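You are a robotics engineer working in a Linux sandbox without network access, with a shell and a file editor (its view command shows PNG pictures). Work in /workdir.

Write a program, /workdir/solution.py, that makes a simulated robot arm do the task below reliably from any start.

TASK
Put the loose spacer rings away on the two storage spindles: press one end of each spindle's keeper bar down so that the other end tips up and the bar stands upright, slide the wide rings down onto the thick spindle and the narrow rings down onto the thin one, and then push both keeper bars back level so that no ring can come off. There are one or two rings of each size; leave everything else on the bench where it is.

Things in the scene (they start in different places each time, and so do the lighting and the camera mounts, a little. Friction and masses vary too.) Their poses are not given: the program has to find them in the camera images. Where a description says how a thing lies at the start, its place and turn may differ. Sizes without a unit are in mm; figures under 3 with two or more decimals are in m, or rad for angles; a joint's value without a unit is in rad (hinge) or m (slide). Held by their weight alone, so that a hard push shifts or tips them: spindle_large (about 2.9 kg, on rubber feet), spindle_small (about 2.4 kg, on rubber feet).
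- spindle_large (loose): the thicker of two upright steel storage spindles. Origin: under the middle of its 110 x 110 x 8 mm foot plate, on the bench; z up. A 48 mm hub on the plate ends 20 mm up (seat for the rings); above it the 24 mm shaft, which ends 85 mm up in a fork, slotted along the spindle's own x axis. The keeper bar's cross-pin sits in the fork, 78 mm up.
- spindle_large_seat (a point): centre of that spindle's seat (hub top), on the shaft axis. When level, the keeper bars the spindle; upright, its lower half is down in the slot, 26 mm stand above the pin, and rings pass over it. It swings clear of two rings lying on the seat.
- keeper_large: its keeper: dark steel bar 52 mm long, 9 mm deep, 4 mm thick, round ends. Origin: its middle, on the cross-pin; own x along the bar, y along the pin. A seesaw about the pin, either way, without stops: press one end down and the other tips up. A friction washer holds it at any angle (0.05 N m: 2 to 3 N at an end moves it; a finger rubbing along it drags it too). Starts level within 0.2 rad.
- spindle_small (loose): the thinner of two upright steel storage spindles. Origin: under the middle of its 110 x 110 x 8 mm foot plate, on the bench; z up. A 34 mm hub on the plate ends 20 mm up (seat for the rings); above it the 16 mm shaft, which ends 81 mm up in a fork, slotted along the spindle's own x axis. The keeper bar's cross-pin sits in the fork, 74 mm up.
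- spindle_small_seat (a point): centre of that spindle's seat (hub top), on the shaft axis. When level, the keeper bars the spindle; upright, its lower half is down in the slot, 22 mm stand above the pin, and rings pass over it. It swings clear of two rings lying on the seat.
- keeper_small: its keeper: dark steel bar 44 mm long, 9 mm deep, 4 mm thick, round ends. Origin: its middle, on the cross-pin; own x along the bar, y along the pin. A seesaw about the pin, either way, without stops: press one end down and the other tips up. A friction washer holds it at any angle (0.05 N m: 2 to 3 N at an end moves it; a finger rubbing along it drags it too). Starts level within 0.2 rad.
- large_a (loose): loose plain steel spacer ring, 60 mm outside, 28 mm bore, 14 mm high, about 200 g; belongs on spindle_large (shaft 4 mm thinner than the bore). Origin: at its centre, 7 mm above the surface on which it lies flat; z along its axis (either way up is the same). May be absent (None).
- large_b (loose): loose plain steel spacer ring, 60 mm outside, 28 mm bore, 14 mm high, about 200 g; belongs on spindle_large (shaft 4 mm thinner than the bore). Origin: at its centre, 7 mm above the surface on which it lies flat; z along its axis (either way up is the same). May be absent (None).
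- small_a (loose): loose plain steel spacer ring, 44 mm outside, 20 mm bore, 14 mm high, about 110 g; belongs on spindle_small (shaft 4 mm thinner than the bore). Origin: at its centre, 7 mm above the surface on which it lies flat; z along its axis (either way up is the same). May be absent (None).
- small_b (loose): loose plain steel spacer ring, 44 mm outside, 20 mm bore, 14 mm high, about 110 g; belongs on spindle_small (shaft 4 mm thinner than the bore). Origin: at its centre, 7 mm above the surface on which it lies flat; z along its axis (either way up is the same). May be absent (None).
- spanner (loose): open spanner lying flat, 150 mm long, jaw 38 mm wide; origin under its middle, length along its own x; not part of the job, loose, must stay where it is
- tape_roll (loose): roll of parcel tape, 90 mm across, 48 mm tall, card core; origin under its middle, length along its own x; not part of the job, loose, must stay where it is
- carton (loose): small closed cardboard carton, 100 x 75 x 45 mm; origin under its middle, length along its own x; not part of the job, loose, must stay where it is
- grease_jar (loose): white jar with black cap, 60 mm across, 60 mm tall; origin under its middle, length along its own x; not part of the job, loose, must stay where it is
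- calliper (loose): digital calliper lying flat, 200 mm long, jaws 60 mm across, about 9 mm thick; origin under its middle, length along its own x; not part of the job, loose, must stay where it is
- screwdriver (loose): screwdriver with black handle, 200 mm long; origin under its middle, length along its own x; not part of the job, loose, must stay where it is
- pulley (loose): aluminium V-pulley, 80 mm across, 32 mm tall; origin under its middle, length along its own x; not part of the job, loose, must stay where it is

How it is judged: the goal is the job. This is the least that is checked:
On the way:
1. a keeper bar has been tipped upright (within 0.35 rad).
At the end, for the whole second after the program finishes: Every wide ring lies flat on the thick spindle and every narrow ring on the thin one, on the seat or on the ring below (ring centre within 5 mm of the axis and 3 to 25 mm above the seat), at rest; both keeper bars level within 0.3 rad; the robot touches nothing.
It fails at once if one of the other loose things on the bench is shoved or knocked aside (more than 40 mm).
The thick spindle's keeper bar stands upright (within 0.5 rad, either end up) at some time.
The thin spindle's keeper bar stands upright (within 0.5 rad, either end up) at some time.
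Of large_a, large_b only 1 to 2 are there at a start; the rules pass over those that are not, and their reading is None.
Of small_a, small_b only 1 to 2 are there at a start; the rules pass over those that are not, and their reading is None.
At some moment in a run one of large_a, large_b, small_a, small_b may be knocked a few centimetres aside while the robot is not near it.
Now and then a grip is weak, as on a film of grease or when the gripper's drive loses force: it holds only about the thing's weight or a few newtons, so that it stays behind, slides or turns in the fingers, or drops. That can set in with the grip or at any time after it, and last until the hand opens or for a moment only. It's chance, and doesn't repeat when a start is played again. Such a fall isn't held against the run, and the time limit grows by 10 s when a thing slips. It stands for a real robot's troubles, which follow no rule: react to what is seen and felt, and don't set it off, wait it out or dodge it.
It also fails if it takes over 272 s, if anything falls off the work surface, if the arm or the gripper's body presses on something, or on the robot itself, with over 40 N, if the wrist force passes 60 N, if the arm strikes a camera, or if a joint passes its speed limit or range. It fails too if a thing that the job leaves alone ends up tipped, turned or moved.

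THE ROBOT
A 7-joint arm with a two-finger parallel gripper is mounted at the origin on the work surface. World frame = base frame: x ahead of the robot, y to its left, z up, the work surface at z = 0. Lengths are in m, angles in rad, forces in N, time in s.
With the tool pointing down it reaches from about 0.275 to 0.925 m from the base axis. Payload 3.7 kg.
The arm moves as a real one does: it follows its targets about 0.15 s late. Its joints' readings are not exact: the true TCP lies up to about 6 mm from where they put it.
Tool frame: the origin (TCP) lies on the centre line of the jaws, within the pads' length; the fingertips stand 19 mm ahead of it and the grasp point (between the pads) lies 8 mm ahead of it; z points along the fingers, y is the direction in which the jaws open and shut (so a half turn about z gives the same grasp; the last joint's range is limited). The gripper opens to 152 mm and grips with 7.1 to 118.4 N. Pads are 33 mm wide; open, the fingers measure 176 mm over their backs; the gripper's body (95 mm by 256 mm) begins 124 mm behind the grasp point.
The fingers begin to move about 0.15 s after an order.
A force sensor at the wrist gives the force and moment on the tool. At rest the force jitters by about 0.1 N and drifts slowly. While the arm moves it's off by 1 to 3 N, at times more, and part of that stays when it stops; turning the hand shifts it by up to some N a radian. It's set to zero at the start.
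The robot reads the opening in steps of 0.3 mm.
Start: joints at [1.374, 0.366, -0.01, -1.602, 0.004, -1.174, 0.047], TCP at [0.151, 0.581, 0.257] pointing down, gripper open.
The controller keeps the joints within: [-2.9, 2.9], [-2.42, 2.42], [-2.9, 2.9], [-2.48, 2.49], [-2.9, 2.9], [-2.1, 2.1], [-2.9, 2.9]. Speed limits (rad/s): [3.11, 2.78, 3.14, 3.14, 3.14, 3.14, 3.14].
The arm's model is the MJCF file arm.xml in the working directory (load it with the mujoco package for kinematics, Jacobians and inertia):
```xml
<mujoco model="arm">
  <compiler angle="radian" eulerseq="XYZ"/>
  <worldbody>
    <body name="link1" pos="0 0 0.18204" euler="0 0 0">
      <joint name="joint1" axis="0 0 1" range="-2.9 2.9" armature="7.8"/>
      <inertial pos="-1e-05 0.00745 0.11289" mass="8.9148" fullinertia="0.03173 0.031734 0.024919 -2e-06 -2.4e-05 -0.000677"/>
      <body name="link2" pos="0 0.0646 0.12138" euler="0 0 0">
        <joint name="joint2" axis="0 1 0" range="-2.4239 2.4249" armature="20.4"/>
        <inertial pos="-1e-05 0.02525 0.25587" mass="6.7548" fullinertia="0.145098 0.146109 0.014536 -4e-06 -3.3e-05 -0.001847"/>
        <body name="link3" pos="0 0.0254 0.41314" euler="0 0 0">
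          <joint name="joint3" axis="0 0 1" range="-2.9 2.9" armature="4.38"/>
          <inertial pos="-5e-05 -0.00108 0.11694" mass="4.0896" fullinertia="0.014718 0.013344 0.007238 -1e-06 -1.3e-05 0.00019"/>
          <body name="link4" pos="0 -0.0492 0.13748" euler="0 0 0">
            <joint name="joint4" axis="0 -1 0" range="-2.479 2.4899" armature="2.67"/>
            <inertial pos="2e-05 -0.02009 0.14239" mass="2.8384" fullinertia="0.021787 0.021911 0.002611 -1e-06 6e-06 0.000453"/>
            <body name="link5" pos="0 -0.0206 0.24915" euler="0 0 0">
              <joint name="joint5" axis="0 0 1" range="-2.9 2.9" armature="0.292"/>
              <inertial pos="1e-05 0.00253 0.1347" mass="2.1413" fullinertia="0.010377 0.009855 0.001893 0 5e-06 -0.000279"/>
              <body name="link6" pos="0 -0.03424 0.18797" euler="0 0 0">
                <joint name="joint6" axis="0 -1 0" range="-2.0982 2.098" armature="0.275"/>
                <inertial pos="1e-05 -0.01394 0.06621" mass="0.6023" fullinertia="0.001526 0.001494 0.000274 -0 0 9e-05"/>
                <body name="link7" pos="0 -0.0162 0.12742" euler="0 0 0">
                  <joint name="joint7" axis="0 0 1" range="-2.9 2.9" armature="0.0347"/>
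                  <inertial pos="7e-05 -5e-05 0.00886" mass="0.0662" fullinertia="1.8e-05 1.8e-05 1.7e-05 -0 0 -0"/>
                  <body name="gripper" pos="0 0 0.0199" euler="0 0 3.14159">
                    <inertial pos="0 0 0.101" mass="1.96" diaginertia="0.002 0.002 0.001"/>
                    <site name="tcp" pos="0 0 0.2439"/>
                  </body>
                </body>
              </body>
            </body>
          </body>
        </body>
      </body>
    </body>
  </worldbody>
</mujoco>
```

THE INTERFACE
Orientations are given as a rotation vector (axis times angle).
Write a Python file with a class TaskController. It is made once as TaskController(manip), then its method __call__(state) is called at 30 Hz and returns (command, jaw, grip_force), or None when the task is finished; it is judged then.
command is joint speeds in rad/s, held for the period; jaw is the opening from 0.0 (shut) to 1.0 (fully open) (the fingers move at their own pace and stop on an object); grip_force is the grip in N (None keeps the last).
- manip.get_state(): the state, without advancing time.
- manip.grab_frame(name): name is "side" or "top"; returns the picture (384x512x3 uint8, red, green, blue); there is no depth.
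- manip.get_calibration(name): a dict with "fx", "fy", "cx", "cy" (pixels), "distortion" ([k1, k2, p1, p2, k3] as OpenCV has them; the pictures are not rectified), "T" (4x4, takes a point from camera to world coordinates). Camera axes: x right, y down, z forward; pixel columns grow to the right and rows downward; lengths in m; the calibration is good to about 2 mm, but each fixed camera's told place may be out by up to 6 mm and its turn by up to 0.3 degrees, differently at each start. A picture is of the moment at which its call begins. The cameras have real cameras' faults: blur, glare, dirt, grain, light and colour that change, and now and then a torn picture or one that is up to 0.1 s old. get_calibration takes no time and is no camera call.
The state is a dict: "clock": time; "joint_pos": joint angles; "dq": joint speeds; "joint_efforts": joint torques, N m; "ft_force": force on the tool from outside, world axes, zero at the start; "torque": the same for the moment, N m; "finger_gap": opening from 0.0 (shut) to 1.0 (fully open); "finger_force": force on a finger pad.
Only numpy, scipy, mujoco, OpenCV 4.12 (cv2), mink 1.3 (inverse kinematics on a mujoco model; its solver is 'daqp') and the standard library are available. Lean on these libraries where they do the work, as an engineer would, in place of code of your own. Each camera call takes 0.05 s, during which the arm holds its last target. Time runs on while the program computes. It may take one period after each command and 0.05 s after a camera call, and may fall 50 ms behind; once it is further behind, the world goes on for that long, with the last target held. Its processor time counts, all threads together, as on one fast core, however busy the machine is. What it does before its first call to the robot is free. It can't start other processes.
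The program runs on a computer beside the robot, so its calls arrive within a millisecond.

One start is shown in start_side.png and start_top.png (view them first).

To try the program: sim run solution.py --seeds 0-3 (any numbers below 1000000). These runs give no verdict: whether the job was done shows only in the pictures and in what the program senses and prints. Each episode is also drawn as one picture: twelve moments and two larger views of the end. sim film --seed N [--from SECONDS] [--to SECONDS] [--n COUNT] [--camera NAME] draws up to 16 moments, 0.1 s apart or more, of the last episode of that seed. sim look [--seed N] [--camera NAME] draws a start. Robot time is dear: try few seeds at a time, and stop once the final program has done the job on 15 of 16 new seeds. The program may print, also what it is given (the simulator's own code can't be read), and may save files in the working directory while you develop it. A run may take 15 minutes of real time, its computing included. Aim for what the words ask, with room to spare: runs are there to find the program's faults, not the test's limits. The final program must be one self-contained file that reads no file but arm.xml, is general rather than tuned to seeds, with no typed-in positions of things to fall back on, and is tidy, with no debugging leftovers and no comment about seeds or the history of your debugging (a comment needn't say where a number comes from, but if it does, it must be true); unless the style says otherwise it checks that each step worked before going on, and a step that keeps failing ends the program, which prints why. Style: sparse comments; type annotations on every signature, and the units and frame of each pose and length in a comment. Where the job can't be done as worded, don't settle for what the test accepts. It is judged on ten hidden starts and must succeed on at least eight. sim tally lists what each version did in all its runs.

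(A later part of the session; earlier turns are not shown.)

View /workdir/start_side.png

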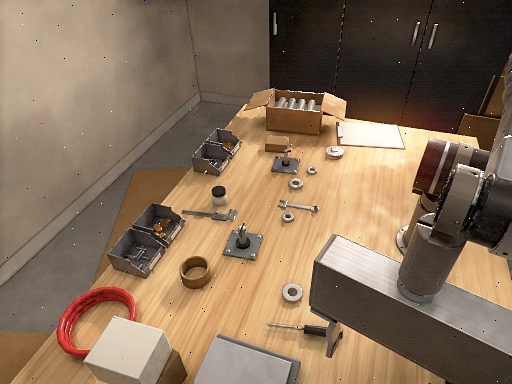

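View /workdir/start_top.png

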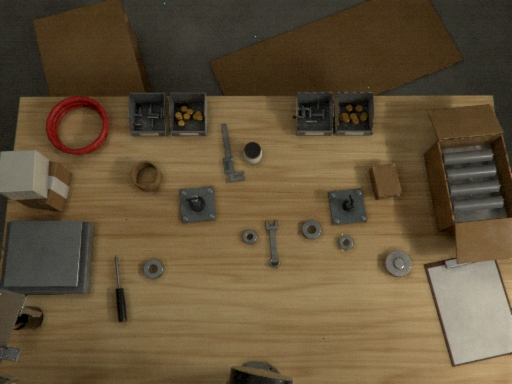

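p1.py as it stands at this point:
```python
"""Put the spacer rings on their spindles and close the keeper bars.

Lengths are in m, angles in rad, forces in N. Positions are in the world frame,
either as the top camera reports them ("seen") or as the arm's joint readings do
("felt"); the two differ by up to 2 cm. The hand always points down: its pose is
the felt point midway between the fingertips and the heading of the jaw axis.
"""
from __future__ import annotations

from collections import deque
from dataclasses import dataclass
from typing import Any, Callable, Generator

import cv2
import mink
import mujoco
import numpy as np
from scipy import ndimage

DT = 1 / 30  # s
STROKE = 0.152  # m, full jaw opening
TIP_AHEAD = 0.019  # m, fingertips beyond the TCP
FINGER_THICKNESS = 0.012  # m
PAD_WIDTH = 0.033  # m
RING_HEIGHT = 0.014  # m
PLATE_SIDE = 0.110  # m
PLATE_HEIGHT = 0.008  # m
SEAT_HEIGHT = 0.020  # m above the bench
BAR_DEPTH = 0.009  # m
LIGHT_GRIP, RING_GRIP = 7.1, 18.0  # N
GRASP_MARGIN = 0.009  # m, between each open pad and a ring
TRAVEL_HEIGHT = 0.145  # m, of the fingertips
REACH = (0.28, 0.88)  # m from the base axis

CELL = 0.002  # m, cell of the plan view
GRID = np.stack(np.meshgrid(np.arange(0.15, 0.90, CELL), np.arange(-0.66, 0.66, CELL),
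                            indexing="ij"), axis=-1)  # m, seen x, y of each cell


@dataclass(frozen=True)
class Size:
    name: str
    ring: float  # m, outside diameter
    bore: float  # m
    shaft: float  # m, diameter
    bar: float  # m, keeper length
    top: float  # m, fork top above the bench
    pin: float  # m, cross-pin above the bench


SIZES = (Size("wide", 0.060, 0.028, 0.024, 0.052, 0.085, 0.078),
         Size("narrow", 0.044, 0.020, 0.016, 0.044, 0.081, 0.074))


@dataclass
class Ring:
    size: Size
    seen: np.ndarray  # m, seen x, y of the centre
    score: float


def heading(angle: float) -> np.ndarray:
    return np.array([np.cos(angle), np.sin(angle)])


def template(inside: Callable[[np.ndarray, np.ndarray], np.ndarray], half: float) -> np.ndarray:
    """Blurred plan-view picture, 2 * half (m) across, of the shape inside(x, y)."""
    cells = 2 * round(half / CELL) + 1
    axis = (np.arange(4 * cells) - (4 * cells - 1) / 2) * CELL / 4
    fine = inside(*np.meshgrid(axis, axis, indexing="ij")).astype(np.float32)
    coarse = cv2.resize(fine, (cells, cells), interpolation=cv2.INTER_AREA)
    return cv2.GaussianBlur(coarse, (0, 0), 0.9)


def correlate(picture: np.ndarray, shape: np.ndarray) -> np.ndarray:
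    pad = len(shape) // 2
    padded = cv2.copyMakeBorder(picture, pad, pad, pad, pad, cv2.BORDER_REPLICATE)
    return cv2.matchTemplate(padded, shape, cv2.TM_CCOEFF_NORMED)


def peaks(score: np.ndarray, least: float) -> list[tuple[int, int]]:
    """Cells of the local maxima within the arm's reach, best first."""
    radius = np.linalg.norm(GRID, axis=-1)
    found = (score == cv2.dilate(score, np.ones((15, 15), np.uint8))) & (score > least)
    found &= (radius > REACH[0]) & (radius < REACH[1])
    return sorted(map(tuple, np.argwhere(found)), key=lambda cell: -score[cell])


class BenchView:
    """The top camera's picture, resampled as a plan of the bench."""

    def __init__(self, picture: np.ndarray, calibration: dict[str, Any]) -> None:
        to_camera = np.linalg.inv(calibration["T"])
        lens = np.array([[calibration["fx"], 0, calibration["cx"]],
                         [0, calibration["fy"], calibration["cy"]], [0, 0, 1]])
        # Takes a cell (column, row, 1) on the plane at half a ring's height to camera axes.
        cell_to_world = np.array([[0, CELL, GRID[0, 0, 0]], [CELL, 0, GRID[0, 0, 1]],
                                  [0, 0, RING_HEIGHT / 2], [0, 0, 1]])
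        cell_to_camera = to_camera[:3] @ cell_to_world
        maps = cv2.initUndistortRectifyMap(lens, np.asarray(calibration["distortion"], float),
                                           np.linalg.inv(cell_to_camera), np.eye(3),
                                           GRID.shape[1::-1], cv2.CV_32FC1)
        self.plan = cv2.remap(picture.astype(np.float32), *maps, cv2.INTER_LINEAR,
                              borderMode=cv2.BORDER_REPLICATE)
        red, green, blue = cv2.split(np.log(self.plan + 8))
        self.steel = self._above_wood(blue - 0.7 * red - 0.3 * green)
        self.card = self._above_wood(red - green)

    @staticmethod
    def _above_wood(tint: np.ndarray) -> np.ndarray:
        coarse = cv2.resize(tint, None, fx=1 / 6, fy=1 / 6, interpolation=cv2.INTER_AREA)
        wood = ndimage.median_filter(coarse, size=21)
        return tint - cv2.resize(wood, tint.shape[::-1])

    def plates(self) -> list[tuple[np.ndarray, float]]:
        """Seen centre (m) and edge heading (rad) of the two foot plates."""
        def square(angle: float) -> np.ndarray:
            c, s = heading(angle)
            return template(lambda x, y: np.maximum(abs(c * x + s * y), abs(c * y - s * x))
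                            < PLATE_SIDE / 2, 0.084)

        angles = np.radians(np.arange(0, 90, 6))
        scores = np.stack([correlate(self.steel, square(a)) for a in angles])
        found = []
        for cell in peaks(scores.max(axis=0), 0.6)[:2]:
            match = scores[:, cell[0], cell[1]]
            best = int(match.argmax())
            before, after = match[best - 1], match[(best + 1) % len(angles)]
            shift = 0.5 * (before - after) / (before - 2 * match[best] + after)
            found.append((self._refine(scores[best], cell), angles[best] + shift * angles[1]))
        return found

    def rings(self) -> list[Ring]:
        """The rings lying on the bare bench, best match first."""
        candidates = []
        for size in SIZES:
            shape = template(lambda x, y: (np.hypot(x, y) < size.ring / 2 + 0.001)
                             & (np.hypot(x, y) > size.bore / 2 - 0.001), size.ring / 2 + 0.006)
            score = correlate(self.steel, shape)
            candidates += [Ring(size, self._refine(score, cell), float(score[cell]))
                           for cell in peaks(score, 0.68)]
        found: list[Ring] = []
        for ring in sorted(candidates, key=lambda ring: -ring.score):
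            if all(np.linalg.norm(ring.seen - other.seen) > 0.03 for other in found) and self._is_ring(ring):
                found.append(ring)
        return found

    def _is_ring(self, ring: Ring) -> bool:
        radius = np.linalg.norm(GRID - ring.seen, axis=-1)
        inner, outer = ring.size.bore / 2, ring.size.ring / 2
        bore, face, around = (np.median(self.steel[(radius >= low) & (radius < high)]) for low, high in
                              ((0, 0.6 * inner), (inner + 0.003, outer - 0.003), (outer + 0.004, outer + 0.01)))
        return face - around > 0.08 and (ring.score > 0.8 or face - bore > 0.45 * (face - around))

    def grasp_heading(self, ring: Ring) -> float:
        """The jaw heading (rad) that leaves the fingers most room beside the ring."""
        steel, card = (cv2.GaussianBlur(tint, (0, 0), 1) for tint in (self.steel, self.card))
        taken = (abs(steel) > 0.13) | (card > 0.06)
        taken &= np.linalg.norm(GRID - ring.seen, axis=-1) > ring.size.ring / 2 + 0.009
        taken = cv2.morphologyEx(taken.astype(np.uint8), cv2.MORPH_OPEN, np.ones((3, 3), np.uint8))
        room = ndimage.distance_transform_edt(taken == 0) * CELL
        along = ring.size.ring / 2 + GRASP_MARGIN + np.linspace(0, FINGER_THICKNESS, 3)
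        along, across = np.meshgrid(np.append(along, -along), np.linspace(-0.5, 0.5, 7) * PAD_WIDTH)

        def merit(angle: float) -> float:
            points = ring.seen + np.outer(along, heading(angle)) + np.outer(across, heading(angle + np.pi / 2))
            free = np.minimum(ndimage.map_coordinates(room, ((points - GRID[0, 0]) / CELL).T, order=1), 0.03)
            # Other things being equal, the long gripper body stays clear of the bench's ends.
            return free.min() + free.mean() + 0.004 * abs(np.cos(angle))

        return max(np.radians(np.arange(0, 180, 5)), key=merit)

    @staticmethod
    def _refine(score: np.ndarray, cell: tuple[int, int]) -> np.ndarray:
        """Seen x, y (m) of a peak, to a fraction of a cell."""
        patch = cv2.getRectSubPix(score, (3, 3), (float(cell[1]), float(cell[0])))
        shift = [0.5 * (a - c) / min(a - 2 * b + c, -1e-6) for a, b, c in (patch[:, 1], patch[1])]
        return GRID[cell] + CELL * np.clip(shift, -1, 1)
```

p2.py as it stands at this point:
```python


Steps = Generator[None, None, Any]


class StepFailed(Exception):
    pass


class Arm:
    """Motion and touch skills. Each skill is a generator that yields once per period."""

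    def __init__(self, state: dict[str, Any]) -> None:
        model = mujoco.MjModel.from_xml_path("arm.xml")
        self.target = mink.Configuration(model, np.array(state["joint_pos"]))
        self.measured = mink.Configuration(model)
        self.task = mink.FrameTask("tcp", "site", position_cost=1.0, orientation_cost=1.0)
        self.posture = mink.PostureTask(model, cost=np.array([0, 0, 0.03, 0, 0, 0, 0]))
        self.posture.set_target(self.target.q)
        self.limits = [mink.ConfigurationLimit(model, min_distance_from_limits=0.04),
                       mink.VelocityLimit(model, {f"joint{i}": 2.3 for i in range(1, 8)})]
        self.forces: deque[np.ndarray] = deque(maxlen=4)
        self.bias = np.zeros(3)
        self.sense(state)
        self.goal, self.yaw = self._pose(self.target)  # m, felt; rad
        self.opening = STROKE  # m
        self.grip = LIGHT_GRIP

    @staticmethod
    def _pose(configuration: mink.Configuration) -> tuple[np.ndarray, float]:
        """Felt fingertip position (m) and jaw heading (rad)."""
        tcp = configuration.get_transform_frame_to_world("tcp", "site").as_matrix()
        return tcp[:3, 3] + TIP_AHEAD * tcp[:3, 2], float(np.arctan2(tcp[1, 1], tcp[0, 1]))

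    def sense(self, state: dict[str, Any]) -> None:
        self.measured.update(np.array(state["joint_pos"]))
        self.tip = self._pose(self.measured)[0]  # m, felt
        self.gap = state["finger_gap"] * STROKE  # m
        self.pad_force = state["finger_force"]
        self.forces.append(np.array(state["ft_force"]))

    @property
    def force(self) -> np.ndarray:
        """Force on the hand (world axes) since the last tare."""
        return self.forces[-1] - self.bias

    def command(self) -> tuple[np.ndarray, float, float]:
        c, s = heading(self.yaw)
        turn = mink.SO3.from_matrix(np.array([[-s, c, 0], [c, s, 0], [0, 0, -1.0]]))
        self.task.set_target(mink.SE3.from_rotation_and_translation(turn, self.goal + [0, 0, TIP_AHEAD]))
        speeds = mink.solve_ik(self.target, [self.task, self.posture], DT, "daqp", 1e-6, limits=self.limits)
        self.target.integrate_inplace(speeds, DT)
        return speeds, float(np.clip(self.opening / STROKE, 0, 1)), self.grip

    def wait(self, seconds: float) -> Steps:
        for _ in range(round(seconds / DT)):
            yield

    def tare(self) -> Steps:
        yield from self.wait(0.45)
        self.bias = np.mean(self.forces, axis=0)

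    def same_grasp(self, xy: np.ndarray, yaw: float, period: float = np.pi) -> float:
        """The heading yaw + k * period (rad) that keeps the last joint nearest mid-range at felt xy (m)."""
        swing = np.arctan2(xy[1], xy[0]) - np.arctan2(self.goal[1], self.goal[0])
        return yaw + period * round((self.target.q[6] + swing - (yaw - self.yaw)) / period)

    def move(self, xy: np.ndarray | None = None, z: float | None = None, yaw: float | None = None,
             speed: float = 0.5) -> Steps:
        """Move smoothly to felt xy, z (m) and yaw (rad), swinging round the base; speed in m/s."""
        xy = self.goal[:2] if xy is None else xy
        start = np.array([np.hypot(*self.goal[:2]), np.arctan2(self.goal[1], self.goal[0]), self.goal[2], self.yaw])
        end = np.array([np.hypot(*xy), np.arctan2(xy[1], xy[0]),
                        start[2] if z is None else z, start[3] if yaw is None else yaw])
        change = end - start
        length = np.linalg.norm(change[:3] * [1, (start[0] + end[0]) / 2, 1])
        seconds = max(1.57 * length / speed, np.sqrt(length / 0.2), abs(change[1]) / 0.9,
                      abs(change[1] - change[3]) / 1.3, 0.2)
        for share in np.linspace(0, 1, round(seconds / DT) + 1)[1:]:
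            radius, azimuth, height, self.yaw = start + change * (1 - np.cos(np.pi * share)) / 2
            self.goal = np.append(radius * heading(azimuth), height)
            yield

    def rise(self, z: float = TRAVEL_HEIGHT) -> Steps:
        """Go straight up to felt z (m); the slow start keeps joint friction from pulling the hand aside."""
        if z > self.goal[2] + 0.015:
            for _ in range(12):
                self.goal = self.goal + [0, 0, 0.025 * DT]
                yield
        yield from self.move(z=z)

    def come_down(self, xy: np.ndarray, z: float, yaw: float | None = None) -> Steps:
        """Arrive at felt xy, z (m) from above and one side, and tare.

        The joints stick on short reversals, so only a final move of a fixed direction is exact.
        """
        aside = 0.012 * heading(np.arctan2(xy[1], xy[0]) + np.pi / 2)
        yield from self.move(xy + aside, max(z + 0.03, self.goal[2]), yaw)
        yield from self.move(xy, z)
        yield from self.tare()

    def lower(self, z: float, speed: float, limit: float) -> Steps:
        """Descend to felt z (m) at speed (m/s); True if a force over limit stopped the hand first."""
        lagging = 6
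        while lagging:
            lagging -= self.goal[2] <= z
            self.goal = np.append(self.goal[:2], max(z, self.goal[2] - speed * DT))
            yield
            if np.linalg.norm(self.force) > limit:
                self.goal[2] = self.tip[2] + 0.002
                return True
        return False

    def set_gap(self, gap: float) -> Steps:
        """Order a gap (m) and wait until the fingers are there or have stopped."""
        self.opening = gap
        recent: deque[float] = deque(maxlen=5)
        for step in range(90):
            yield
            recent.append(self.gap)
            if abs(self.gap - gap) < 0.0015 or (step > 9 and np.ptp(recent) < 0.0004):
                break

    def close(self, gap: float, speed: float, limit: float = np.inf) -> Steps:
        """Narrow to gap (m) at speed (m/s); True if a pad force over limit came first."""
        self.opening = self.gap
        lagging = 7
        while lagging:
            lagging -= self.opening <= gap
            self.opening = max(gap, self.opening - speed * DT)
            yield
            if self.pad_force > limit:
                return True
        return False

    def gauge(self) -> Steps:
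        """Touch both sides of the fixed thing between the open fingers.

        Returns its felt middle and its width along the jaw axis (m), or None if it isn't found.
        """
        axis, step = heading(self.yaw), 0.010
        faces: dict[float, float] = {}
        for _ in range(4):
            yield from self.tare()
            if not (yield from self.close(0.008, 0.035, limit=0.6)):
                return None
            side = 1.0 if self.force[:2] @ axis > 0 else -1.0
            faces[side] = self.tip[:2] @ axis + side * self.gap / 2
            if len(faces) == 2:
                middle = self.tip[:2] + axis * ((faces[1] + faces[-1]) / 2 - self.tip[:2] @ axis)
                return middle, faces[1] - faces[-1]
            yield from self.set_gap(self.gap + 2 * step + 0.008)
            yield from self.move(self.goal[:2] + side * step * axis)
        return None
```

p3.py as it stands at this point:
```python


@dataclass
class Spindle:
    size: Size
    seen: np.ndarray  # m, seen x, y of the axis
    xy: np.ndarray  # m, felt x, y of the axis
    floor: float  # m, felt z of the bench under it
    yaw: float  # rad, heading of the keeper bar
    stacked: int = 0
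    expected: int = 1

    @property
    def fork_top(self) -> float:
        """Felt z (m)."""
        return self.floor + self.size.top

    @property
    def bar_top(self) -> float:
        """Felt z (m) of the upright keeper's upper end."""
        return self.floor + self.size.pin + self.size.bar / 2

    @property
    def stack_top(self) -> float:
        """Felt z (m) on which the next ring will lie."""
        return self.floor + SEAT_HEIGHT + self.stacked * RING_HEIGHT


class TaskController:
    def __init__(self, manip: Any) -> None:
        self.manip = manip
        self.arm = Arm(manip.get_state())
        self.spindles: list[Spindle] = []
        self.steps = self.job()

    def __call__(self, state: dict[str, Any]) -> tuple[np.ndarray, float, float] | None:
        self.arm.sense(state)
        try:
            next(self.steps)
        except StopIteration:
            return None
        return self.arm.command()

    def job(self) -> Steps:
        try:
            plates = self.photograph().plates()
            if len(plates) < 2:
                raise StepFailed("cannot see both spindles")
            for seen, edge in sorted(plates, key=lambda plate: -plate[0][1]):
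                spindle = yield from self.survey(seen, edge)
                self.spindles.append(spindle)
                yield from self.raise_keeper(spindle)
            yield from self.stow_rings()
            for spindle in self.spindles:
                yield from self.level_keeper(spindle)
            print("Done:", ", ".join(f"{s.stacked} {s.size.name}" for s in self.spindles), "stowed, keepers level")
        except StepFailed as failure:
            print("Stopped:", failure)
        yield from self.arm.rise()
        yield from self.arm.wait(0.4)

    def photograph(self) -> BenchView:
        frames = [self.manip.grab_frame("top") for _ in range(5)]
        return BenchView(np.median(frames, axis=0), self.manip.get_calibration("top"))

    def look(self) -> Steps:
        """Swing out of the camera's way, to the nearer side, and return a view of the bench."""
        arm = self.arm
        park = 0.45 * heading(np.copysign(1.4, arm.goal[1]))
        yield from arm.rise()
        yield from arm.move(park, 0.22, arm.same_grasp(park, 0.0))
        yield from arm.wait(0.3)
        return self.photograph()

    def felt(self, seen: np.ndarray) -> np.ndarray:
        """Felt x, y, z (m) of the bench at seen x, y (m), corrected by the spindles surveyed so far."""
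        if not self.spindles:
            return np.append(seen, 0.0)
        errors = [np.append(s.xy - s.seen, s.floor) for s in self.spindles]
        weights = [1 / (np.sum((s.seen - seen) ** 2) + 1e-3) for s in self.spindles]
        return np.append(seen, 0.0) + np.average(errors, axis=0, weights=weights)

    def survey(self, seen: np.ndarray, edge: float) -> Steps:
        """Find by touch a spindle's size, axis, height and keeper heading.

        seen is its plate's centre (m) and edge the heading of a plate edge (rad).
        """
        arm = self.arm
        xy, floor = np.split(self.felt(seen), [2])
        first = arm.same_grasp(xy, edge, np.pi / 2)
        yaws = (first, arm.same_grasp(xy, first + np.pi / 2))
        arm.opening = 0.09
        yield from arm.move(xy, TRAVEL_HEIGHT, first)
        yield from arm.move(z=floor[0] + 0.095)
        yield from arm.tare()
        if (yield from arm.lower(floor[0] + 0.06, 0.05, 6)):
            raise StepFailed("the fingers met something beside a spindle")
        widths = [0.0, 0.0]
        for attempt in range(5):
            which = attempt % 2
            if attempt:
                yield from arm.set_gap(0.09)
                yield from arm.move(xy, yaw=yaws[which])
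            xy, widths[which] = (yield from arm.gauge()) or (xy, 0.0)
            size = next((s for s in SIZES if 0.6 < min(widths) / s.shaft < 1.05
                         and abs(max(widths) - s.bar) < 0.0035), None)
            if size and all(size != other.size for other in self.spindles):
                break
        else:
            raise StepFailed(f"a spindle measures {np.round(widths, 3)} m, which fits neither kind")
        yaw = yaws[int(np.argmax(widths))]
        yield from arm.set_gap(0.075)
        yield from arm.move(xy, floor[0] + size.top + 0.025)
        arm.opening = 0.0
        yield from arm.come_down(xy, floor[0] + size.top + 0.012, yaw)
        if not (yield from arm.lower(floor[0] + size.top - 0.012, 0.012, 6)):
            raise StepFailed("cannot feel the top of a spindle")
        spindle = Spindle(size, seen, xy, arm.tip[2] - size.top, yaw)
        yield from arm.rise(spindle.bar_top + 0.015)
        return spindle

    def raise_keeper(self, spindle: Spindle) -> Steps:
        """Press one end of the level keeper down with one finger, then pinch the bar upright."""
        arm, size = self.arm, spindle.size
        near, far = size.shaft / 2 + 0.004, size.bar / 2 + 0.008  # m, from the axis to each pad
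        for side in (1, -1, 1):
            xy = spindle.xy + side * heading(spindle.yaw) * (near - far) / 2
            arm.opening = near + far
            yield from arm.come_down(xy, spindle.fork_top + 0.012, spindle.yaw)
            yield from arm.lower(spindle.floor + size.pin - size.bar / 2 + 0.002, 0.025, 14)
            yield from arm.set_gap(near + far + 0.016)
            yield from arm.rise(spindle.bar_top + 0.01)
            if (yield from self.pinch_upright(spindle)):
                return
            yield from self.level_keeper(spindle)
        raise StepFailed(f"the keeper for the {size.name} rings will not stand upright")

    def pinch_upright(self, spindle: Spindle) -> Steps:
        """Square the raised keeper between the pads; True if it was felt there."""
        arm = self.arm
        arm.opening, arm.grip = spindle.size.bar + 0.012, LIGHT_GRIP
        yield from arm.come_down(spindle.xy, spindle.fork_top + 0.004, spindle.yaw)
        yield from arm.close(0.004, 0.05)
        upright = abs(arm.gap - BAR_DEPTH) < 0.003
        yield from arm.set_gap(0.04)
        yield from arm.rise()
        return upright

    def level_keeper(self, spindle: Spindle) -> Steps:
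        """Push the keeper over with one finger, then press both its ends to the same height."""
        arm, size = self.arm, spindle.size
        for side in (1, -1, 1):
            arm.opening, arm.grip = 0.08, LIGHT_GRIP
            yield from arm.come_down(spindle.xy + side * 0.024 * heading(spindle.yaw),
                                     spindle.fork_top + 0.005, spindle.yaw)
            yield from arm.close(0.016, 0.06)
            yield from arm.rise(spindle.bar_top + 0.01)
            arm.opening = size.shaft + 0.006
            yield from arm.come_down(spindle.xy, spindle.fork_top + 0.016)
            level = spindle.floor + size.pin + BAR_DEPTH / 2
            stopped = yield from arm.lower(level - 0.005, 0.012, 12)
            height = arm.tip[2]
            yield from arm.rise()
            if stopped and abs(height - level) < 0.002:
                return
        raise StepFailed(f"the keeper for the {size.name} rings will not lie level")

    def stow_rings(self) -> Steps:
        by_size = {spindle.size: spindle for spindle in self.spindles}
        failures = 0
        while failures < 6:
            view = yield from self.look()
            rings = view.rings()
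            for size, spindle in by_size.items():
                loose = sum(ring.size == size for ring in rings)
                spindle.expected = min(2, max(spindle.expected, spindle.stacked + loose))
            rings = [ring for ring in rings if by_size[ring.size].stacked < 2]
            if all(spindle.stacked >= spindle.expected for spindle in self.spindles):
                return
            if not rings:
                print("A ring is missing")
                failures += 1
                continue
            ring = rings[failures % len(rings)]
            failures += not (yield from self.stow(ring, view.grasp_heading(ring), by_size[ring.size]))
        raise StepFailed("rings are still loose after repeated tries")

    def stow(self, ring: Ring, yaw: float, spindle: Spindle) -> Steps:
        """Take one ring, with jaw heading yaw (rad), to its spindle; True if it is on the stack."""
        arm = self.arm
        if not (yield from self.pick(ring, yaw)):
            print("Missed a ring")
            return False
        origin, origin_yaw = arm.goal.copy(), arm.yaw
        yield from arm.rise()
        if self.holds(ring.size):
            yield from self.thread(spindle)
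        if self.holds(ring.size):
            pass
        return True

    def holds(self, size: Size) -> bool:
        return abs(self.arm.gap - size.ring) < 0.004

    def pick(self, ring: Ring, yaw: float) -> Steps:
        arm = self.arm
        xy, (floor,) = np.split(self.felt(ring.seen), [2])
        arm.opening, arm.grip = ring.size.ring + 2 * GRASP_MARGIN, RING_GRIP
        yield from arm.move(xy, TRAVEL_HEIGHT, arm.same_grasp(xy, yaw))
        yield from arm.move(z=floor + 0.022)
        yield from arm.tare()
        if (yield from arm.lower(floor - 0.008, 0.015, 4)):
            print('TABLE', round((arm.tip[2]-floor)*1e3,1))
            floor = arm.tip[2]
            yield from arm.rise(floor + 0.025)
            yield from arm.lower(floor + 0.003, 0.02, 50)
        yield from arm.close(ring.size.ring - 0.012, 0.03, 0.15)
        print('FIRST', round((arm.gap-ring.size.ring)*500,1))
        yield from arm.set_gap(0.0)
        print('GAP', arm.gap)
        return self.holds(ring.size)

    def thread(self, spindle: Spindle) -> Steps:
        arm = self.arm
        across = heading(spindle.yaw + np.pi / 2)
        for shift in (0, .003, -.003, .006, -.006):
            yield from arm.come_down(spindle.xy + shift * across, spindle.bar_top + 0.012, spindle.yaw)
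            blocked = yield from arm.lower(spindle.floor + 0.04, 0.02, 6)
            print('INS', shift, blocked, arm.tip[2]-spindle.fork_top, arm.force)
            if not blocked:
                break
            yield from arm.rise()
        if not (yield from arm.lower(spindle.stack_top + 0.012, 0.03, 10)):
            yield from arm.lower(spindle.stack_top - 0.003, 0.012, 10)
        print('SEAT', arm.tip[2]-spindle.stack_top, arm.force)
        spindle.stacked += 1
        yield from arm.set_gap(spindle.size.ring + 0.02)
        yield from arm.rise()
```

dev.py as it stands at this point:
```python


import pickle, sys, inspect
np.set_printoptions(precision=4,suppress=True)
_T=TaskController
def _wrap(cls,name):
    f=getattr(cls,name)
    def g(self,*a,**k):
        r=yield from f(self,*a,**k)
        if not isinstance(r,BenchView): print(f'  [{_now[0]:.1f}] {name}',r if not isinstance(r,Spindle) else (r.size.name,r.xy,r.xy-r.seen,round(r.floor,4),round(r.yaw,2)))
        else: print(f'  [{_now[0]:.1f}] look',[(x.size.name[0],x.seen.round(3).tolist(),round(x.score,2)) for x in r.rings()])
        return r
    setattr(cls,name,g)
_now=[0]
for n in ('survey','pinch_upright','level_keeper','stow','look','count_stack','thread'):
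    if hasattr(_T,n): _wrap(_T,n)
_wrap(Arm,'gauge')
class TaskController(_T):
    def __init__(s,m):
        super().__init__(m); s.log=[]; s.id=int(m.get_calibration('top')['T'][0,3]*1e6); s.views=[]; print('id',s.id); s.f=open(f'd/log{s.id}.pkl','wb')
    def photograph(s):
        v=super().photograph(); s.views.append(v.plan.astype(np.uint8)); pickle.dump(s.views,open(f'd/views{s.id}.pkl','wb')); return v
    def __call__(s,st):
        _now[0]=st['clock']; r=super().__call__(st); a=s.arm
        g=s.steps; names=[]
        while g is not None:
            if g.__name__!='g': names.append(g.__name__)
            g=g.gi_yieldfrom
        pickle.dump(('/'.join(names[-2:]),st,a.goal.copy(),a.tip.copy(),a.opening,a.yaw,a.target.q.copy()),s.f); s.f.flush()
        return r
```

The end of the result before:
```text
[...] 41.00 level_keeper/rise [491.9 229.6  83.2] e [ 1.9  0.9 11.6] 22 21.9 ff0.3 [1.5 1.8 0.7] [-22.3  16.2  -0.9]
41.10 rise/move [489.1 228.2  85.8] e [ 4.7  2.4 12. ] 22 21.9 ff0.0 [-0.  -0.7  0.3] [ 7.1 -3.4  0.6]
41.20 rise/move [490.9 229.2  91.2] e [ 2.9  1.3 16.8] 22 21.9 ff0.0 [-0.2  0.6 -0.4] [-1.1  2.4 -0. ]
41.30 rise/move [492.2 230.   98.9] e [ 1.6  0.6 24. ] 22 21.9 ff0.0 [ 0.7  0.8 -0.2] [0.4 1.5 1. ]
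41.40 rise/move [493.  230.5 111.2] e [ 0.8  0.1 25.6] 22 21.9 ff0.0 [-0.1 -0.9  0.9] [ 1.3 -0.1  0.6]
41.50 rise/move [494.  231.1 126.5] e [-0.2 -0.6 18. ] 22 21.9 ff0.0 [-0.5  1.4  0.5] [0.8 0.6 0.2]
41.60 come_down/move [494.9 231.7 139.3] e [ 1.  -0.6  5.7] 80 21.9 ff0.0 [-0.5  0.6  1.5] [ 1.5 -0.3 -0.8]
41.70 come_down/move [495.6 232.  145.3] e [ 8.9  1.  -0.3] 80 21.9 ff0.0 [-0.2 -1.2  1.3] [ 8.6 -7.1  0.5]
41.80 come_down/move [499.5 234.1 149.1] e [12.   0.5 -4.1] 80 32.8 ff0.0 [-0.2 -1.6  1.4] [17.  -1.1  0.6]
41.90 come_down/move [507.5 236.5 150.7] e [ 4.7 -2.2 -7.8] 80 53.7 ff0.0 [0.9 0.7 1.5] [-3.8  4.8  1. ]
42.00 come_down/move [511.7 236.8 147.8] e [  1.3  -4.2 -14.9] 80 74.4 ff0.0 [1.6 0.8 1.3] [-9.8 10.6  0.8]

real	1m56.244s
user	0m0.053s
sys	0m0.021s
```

```bash
cd /workdir; python - <<'E'
s=open('p1.py').read()
a=s.index("def correlate"); b=s.index("def peaks")
s=s[:a]+'''def correlate(picture: np.ndarray, shape: np.ndarray, valid: np.ndarray | None = None) -> np.ndarray:
    """Normalised correlation with shape centred on each cell, over the valid cells only."""
    if valid is None:
        pad = len(shape) // 2
        padded = cv2.copyMakeBorder(picture, pad, pad, pad, pad, cv2.BORDER_REPLICATE)
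        return cv2.matchTemplate(padded, shape, cv2.TM_CCOEFF_NORMED)
    weight, box = valid.astype(np.float32), np.ones_like(shape)
    count, sum_p, sum_pp, sum_s, sum_ss, sum_ps = (
        cv2.filter2D(weight * picture ** power, -1, kernel) for power, kernel in
        ((0, box), (1, box), (2, box), (0, shape), (0, shape ** 2), (1, shape)))
    count = np.maximum(count, 1)
    spread = np.maximum(sum_pp - sum_p ** 2 / count, 1e-3 * count) * np.maximum(sum_ss - sum_s ** 2 / count, 1)
    return (sum_ps - sum_p * sum_s / count) / np.sqrt(spread) * (sum_s > 0.55 * shape.sum())


'''+s[b:]
a=s.index("    def rings(self)"); b=s.index("    def grasp_heading")
s=s[:a]+'''    def rings(self, bare: np.ndarray | None = None) -> list[Ring]:
        """The loose rings, best match first. Cells that are not bare bench are passed over."""
        candidates = []
        for size in SIZES:
            shape = template(lambda x, y: (np.hypot(x, y) < size.ring / 2 + 0.001)
                             & (np.hypot(x, y) > size.bore / 2 - 0.001), size.ring / 2 + 0.006)
            score = correlate(self.steel, shape, bare)
            candidates += [Ring(size, self._refine(score, cell), float(score[cell]))
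                           for cell in peaks(score, 0.68)]
        found: list[Ring] = []
        for ring in sorted(candidates, key=lambda ring: -ring.score):
            if all(np.linalg.norm(ring.seen - other.seen) > 0.03 for other in found) and self._is_ring(ring):
                found.append(ring)
        return found

    def _is_ring(self, ring: Ring) -> bool:
        radius = np.linalg.norm(GRID - ring.seen, axis=-1)
        inner, outer = ring.size.bore / 2, ring.size.ring / 2
        bore, face, around = (np.percentile(self.steel[(radius >= low) & (radius < high)], 30) for low, high in
                              ((0, 0.6 * inner), (inner + 0.003, outer - 0.003), (outer + 0.004, outer + 0.01)))
        return face - around > 0.08 and (ring.score > 0.8 or face - bore > 0.45 * (face - around))

    def bare_bench(self, rings: list[Ring]) -> np.ndarray:
        """The cells that show no steel but these rings."""
        steel = cv2.GaussianBlur(self.steel, (0, 0), 1) > 0.13
        for ring in rings:
            steel &= np.linalg.norm(GRID - ring.seen, axis=-1) > ring.size.ring / 2 + 0.008
        return ~ndimage.binary_dilation(steel)

'''+s[b:]
s=s.replace("REACH = (","TOUCH_SPEED = 0.009  # m/s, keeps a hard contact well inside the wrist's limit\nREACH = (")
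open('p1.py','w').write(s)

s=open('p2.py').read()
s=s.replace("        self.opening = STROKE  # m\n","        self.trim = np.zeros(3)  # m, added to the goal against the servo's standing error\n        self.opening = STROKE  # m\n")
s=s.replace("        self.task.set_target(mink.SE3.from_rotation_and_translation(turn, self.goal + [0, 0, TIP_AHEAD]))","        tcp = self.goal + self.trim + [0, 0, TIP_AHEAD]\n        self.task.set_target(mink.SE3.from_rotation_and_translation(turn, tcp))")
s=s.replace("""height)
            yield
""","""height)
            self.trim *= 0.9
            yield
""")
a=s.index("    def lower("); b=s.index("    def set_gap")
s=s[:a]+'''    def lower(self, z: float, speed: float, limit: float, gap: float | None = None) -> Steps:
        """Descend to felt z (m) at speed (m/s), changing the gap (m) evenly on the way.

        True if a force over limit stopped the hand first.
        """
        steps = max(1, round((self.goal[2] - z) / speed / DT))
        start = np.array([self.goal[2], self.opening])
        end = np.array([z, self.opening if gap is None else gap])
        for step in range(1, steps + 1 + LAG_STEPS):
            self.goal[2], self.opening = start + (end - start) * min(step / steps, 1)
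            self.trim[:2] = np.clip(self.trim + 1.2 * DT * (self.goal - self.tip), -0.0015, 0.0015)[:2]
            yield
            if np.linalg.norm(self.force) > limit:
                self.goal[2] = self.tip[2] + 0.002
                return True
        return False

    def feel_sideways(self, direction: np.ndarray, distance: float) -> Steps:
        """Creep up to distance (m) in a world x, y direction; the felt x, y (m) of contact, or None."""
        for _ in range(round(distance / TOUCH_SPEED / DT)):
            self.goal[:2] += direction * TOUCH_SPEED * DT
            yield
            if -self.force[:2] @ direction > 3:
                self.goal[:2] = self.tip[:2] - 0.003 * direction
                return self.tip[:2]
        return None

'''+s[b:]
s=s.replace("lagging = 7","lagging = LAG_STEPS + 1")
open('p2.py','w').write(s)
s=open('p1.py').read().replace("STROKE = ","LAG_STEPS = 5  # periods by which the arm and fingers trail their orders\nSTROKE = ",1); open('p1.py','w').write(s)

s=open('p3.py').read()
s=s.replace("    stacked: int = 0\n    expected: int = 1\n","    fork: float  # m, width of the fork across the keeper\n    stacked: int = 0\n    expected: int = 1\n")
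s=s.replace("""            plates = self.photograph().plates()
""","""            view = self.photograph()
            plates, rings = view.plates(), view.rings()
""").replace("""                self.spindles.append(spindle)
""","""                spindle.expected = int(np.clip(sum(ring.size == spindle.size for ring in rings), 1, 2))
                self.spindles.append(spindle)
""").replace("self.stow_rings()","self.stow_rings(view.bare_bench(rings))")
s=s.replace("size.top - 0.012, 0.012, 6)","size.top - 0.012, TOUCH_SPEED, 5)").replace("floor[0] + size.top + 0.012, yaw","floor[0] + size.top + 0.009, yaw").replace("arm.tip[2] - size.top, yaw)","arm.tip[2] - size.top, yaw, min(widths))")
s=s[:s.index("    def raise_keeper")]+'''    def raise_keeper(self, spindle: Spindle) -> Steps:
        """Press one end of the level keeper down with one finger, then pinch the bar upright."""
        arm, size = self.arm, spindle.size
        near, far = size.shaft / 2 + 0.003, size.bar / 2 + 0.008  # m, from the axis to each pad
        inward = near - spindle.fork / 2 - 0.002  # m
        pin = spindle.floor + size.pin
        for side in (1, -1, 1):
            arm.opening, arm.grip = near + far, LIGHT_GRIP
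            yield from arm.come_down(spindle.xy + side * heading(spindle.yaw) * (near - far) / 2,
                                     spindle.fork_top + 0.014, spindle.yaw)
            # The pad closes in as it sinks, so that its friction helps the end into the slot.
            if not (yield from arm.lower(pin - 0.005, 0.02, 14)):
                yield from arm.lower(pin - size.bar / 2 + 0.004, 0.02, 14, gap=near + far - 2 * inward)
            yield from arm.set_gap(near + far + 0.016)
            yield from arm.rise(spindle.bar_top + 0.01)
            if (yield from self.pinch_upright(spindle)):
                return
            yield from self.level_keeper(spindle)
        raise StepFailed(f"the keeper for the {size.name} rings will not stand upright")

    def pinch_upright(self, spindle: Spindle) -> Steps:
        """Square the raised keeper between the pads; True if it was felt there."""
        arm = self.arm
        arm.opening, arm.grip = spindle.size.bar + 0.008, LIGHT_GRIP
        yield from arm.come_down(spindle.xy, spindle.fork_top + 0.004, spindle.yaw)
        yield from arm.set_gap(0.032)
        yield from arm.close(0.004, 0.04, limit=6.5)
        upright = abs(arm.gap - BAR_DEPTH) < 0.0035
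        yield from arm.set_gap(0.04)
        yield from arm.rise()
        return upright

    def level_keeper(self, spindle: Spindle) -> Steps:
        """Push the keeper over with one finger, then press both its ends to the same height."""
        arm, size = self.arm, spindle.size
        level = spindle.floor + size.pin + BAR_DEPTH / 2  # m, felt z of the level bar's upper edge
        for side in (1, -1, 1):
            arm.opening, arm.grip = size.bar + 0.06, LIGHT_GRIP
            yield from arm.come_down(spindle.xy + side * (size.bar / 2 + 0.006) * heading(spindle.yaw),
                                     spindle.bar_top + 0.006, spindle.yaw)
            yield from arm.lower(spindle.fork_top + 0.003, 0.03, 10)
            yield from arm.close(0.016, 0.08)
            yield from arm.rise(spindle.bar_top + 0.01)
            arm.opening = spindle.fork + 0.008
            yield from arm.come_down(spindle.xy, level + 0.016)
            # The fingers spread as they sink, so that their friction helps the high end outward.
            stopped = yield from arm.lower(level - 0.005, TOUCH_SPEED, 14, gap=size.shaft + 0.014)
            height = arm.tip[2]
            yield from arm.rise()
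            print('LEVEL',stopped,height-level)
            if stopped and abs(height - level) < 0.002:
                return
        raise StepFailed(f"the keeper for the {size.name} rings will not lie level")

    def restore(self, spindle: Spindle) -> Steps:
        """After a mishap, find the spindle's axis again and stand its keeper upright."""
        arm = self.arm
        arm.opening, arm.grip = 0.075, LIGHT_GRIP
        yield from arm.come_down(spindle.xy, spindle.bar_top + 0.008, spindle.yaw)
        if not (yield from arm.lower(spindle.floor + 0.062, 0.02, 6)):
            for yaw in (arm.same_grasp(spindle.xy, spindle.yaw + np.pi / 2), spindle.yaw):
                yield from arm.move(spindle.xy, yaw=yaw)
                spindle.xy, _ = (yield from arm.gauge()) or (spindle.xy, 0.0)
                yield from arm.set_gap(0.075)
        yield from arm.rise(spindle.bar_top + 0.01)
        if not (yield from self.pinch_upright(spindle)):
            yield from self.level_keeper(spindle)
            yield from self.raise_keeper(spindle)

    def count_stack(self, spindle: Spindle) -> Steps:
        """Count the rings on a spindle from the stack's height; one caught higher up is centred to drop."""
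        arm, size = self.arm, spindle.size
        seat = spindle.floor + SEAT_HEIGHT
        for _ in range(3):
            arm.opening, arm.grip = size.shaft + 0.012, LIGHT_GRIP
            yield from arm.come_down(spindle.xy, spindle.bar_top + 0.022, spindle.yaw)
            if not (yield from arm.lower(seat + 2 * RING_HEIGHT + 0.005, 0.018, 6)):
                yield from arm.lower(seat - 0.004, TOUCH_SPEED, 6)
            height = arm.tip[2]
            count = round((height - seat) / RING_HEIGHT)
            yield from arm.rise(height + 0.016)
            if count <= 2 and abs(height - seat - count * RING_HEIGHT) < 0.003:
                spindle.stacked = count
                yield from arm.rise()
                return
            yield from arm.set_gap(size.ring + 0.04)
            yield from arm.lower(max(height - 0.018, seat + 0.004), 0.018, 6)
            for yaw in (spindle.yaw, arm.same_grasp(spindle.xy, spindle.yaw + np.pi / 2)):
                yield from arm.move(yaw=yaw)
                yield from arm.close(size.ring + 0.001, 0.06)
                yield from arm.set_gap(size.ring + 0.04)
            yield from arm.rise()
        raise StepFailed(f"a {size.name} ring is caught on its spindle")

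    def stow_rings(self, bare: np.ndarray) -> Steps:
        """Stow rings one by one, looking afresh each time; bare marks the cells free of other things."""
        by_size = {spindle.size: spindle for spindle in self.spindles}
        failures = 0
        while failures < 6:
            view = yield from self.look()
            rings = [ring for ring in view.rings(bare) if by_size[ring.size].stacked < 2]
            print('RINGS',[(x.size.name[0],x.seen.round(3).tolist(),round(x.score,2)) for x in rings])
            if rings:
                ring = rings[failures % len(rings)]
                spindle = by_size[ring.size]
                spindle.expected = max(spindle.expected, spindle.stacked + 1)
                failures += not (yield from self.stow(ring, view.grasp_heading(ring), spindle))
                continue
            short = [spindle for spindle in self.spindles if spindle.stacked < spindle.expected]
            if not short:
                return
            print(f"A {short[0].size.name} ring is out of sight")
            failures += 2
            yield from self.count_stack(short[0])
        raise StepFailed("rings are still loose after repeated tries")

    def stow(self, ring: Ring, yaw: float, spindle: Spindle) -> Steps:
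        """Take one ring, with jaw heading yaw (rad), to its spindle; True if it is on the stack."""
        arm, size = self.arm, ring.size
        gripped = yield from self.pick(ring, yaw)
        origin, yaw = arm.tip.copy(), arm.yaw
        if not gripped:
            yield from arm.set_gap(size.ring + 2 * GRASP_MARGIN)
        yield from arm.rise()
        if not self.holds(size):
            print(f"A {size.name} ring was missed or stayed behind")
            return False
        for _ in range(2):
            over = yield from self.ring_over_axis(spindle)
            if over is None or not self.holds(size):
                break
            yield from arm.come_down(over, spindle.bar_top + 0.01, spindle.yaw)
            blocked = yield from arm.lower(spindle.floor + 0.044, 0.02, 6)
            print('INS',blocked,arm.tip[2]-spindle.floor,arm.force,arm.tip[:2]-over)
            if not blocked:
                return (yield from self.seat(spindle))
            yield from arm.rise()
        if self.holds(size):
            print(f"A {size.name} ring will not go on; putting it down to grip it again")
            yield from arm.move(origin[:2], yaw=yaw)
            yield from arm.move(z=origin[2] + 0.025)
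            yield from arm.tare()
            yield from arm.lower(origin[2], TOUCH_SPEED, 8)
            yield from arm.set_gap(size.ring + 2 * GRASP_MARGIN)
            yield from arm.rise()
            yield from self.restore(spindle)
        else:
            print(f"A {size.name} ring slipped out")
        return False

    def holds(self, size: Size) -> bool:
        return abs(self.arm.gap - size.ring) < 0.004

    def pick(self, ring: Ring, yaw: float) -> Steps:
        """Grip a ring with jaw heading yaw (rad); True if the gap is the ring's."""
        arm = self.arm
        xy, (floor,) = np.split(self.felt(ring.seen), [2])
        arm.opening, arm.grip = ring.size.ring + 2 * GRASP_MARGIN, RING_GRIP
        yield from arm.move(xy, TRAVEL_HEIGHT, arm.same_grasp(xy, yaw))
        yield from arm.move(z=floor + RING_HEIGHT + 0.006)
        yield from arm.tare()
        if (yield from arm.lower(floor + 0.003, TOUCH_SPEED, 4)):
            touched = arm.tip[2]
            print('TOUCHED',touched-floor)
            yield from arm.rise(touched + 0.02)
            if touched > floor + RING_HEIGHT - 0.003:
                return False
            yield from arm.tare()
            yield from arm.lower(touched + 0.0015, 0.02, 4)
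        yield from arm.close(ring.size.ring - 0.01, 0.06)
        return self.holds(ring.size)

    def ring_over_axis(self, spindle: Spindle) -> Steps:
        """Felt x, y (m) of the hand that puts the held ring on the spindle's axis, or None.

        The pads centre the ring one way; touching it against the fork's side measures the other.
        """
        arm = self.arm
        outward = heading(spindle.yaw + np.pi / 2)
        if outward @ (arm.goal[:2] - spindle.xy) < 0:
            outward = -outward
        touching = (spindle.size.ring + spindle.fork) / 2  # m, between the axes
        yield from arm.move(spindle.xy + (touching + 0.012) * outward, yaw=spindle.yaw)
        if not self.holds(spindle.size):
            return None
        yield from arm.move(z=spindle.fork_top + 0.012)
        yield from arm.tare()
        contact = None
        if not (yield from arm.lower(spindle.fork_top - 0.012, 0.03, 6)):
            yield from arm.tare()
            contact = yield from arm.feel_sideways(-outward, 0.026)
            yield from arm.move(arm.goal[:2] + 0.008 * outward)
        yield from arm.move(z=spindle.bar_top + 0.03)
        if contact is None:
            return None
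        print('SIDE',(contact - spindle.xy) @ outward - touching)
        return spindle.xy + ((contact - spindle.xy) @ outward - touching) * outward

    def seat(self, spindle: Spindle) -> Steps:
        """Slide the threaded ring down and let go; True if the stack has grown."""
        arm, before = self.arm, spindle.stacked
        stopped = yield from arm.lower(spindle.stack_top + 0.01, 0.02, 10)
        stopped = stopped or (yield from arm.lower(spindle.stack_top - 0.002, TOUCH_SPEED, 7))
        seated = stopped and self.holds(spindle.size) and arm.tip[2] < spindle.stack_top + 0.009
        print('SEAT',stopped,arm.tip[2]-spindle.stack_top,arm.force)
        yield from arm.set_gap(spindle.size.ring + 0.022)
        yield from arm.rise()
        if seated:
            spindle.stacked += 1
        else:
            yield from self.count_stack(spindle)
        if spindle.stacked < spindle.expected and not (yield from self.pinch_upright(spindle)):
            yield from self.restore(spindle)
        return spindle.stacked > before
'''
open('p3.py','w').write(s)
s=open('dev.py').read()
s=s.replace("else: print(f'  [{_now[0]:.1f}] look',[(x.size.name[0],x.seen.round(3).tolist(),round(x.score,2)) for x in r.rings()])","else: print(f'  [{_now[0]:.1f}] look')").replace("'thread')","'restore','pick')")
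s=s.replace("s.views.append(v.plan.astype(np.uint8))","s.views.append(v.plan.astype(np.uint8))")
open('dev.py','w').write(s)
E
cat p1.py p2.py p3.py dev.py > exp.py; time sim run exp.py --seeds 1-2
```

```text
seed 1: ran (174.77 s, 1.22 s of it while the program computed)
  peaks (forces smoothed over 0.04 s; joint_speed as a share of its limit): {'wrist_N': 18.51, 'joint_speed': 0.64}
  printed:
    id 195371
      [7.7] gauge (array([0.4952, 0.239 ]), np.float64(0.044318836473053014))
      [14.2] gauge (array([0.4936, 0.2307]), np.float64(0.010965536369170192))
      [19.4] survey ('narrow', array([0.4936, 0.2307]), array([ 0.0038, -0.0096]), np.float64(-0.002), np.float64(-0.29))
      [27.6] pinch_upright True
      [34.1] gauge (array([ 0.6383, -0.0731]), np.float64(0.05059084974837539))
      [40.0] gauge (array([ 0.639 , -0.0732]), np.float64(0.016760958761495193))
      [45.0] survey ('wide', array([ 0.639 , -0.0732]), array([ 0.004 , -0.0085]), np.float64(-0.0022), np.float64(-1.73))
      [53.5] pinch_upright True
      [56.3] look
    RINGS [('w', [0.379, -0.229], 0.96), ('n', [0.492, 0.16], 0.95), ('n', [0.529, -0.165], 0.89)]
      [62.1] pick True
    A wide ring was missed or stayed behind
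      [63.3] stow False
      [65.2] look
    RINGS [('w', [0.376, -0.227], 0.96), ('n', [0.492, 0.16], 0.95), ('n', [0.529, -0.165], 0.89)]
      [72.3] pick True
    A narrow ring was missed or stayed behind
      [73.5] stow False
      [75.7] look
    RINGS [('w', [0.376, -0.227], 0.97), ('n', [0.489, 0.159], 0.94), ('n', [0.529, -0.166], 0.94)]
      [82.9] pick True
    SIDE -0.003595838008073407
    INS False 0.04484083323509566 [-0.288  -0.5292 -0.419 ] [-0.0001 -0.0003]
    SEAT True 0.0038373767967625864 [-1.0851  0.2634  7.0107]
      [102.4] pinch_upright True
      [102.4] stow True
      [104.5] look
    RINGS [('w', [0.376, -0.227], 0.97), ('n', [0.489, 0.159], 0.94)]
      [111.7] pick True
    SIDE -0.0019226857230277838
    INS False 0.04485340522842047 [-0.2079  0.3773 -0.2311] [-0.0001  0.0003]
    SEAT True 0.0031327511701374246 [-1.3854  0.5516 10.6585]
      [127.4] stow True
      [130.2] look
    RINGS [('n', [0.489, 0.159], 0.94)]
      [137.2] pick True
    SIDE -0.000646709331499927
    INS False 0.04484426659735054 [ 0.2842  0.057  -0.3149] [-0.0004  0.0003]
    SEAT True 0.0035050960508364037 [-1.1752  0.4038  8.7342]
      [150.8] stow True
      [152.9] look
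    RINGS []
    LEVEL True -0.000717293109514322
      [163.3] level_keeper None
    LEVEL True -0.0004795506669010713
      [172.9] level_keeper None
    Done: 2 narrow, 1 wide stowed, keepers level
seed 2: ran (139.27 s, 0.82 s of it while the program computed)
  peaks (forces smoothed over 0.04 s; joint_speed as a share of its limit): {'wrist_N': 17.62, 'joint_speed': 0.64}
  printed:
    id 206638
      [7.7] gauge (array([0.6265, 0.2236]), np.float64(0.05091549411144327))
      [14.0] gauge (array([0.6174, 0.2215]), np.float64(0.019872681565878958))
      [19.3] survey ('wide', array([0.6174, 0.2215]), array([-0.0101,  0.0007]), np.float64(-0.0022), np.float64(-1.28))
      [27.7] pinch_upright True
      [34.8] gauge (array([ 0.5445, -0.2333]), np.float64(0.04338327188609359))
      [40.8] gauge (array([ 0.5451, -0.2335]), np.float64(0.011159024526703087))
      [45.8] survey ('narrow', array([ 0.5451, -0.2335]), array([-0.0098,  0.0034]), np.float64(-0.0022), np.float64(-1.4))
      [54.0] pinch_upright True
      [56.2] look
    RINGS [('w', [0.529, 0.063], 0.94), ('n', [0.442, -0.367], 0.9)]
      [63.0] pick True
    A wide ring was missed or stayed behind
      [64.2] stow False
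      [66.7] look
    RINGS [('w', [0.526, 0.061], 0.95), ('n', [0.442, -0.367], 0.9)]
      [74.5] pick True
    SIDE -0.0030387317605583275
    INS False 0.044811215667394974 [ 0.383  -0.6773  0.1526] [-0.0001  0.0003]
    SEAT True 0.003697601225513436 [-0.2177  0.4873 11.7617]
      [89.9] stow True
      [92.2] look
    RINGS [('w', [0.526, 0.061], 0.95)]
      [98.9] pick True
    SIDE -0.000812267964435974
    INS False 0.044960886450691115 [-0.3745 -0.1613 -0.367 ] [ 0.0001 -0.0007]
    SEAT True 0.003414194877919871 [-2.2129 -2.6711 10.1133]
      [114.3] stow True
      [116.8] look
    RINGS []
    LEVEL True -0.0005549587684176155
      [127.7] level_keeper None
    LEVEL True -0.0006544988498971421
      [137.4] level_keeper None
    Done: 1 wide, 1 narrow stowed, keepers level
seed 1 drawn, picture: /workdir/pics/film_20_1.png
seed 2 drawn, picture: /workdir/pics/film_20_2.png
2 run

real	7m4.621s
user	0m0.059s
sys	0m0.014s
```

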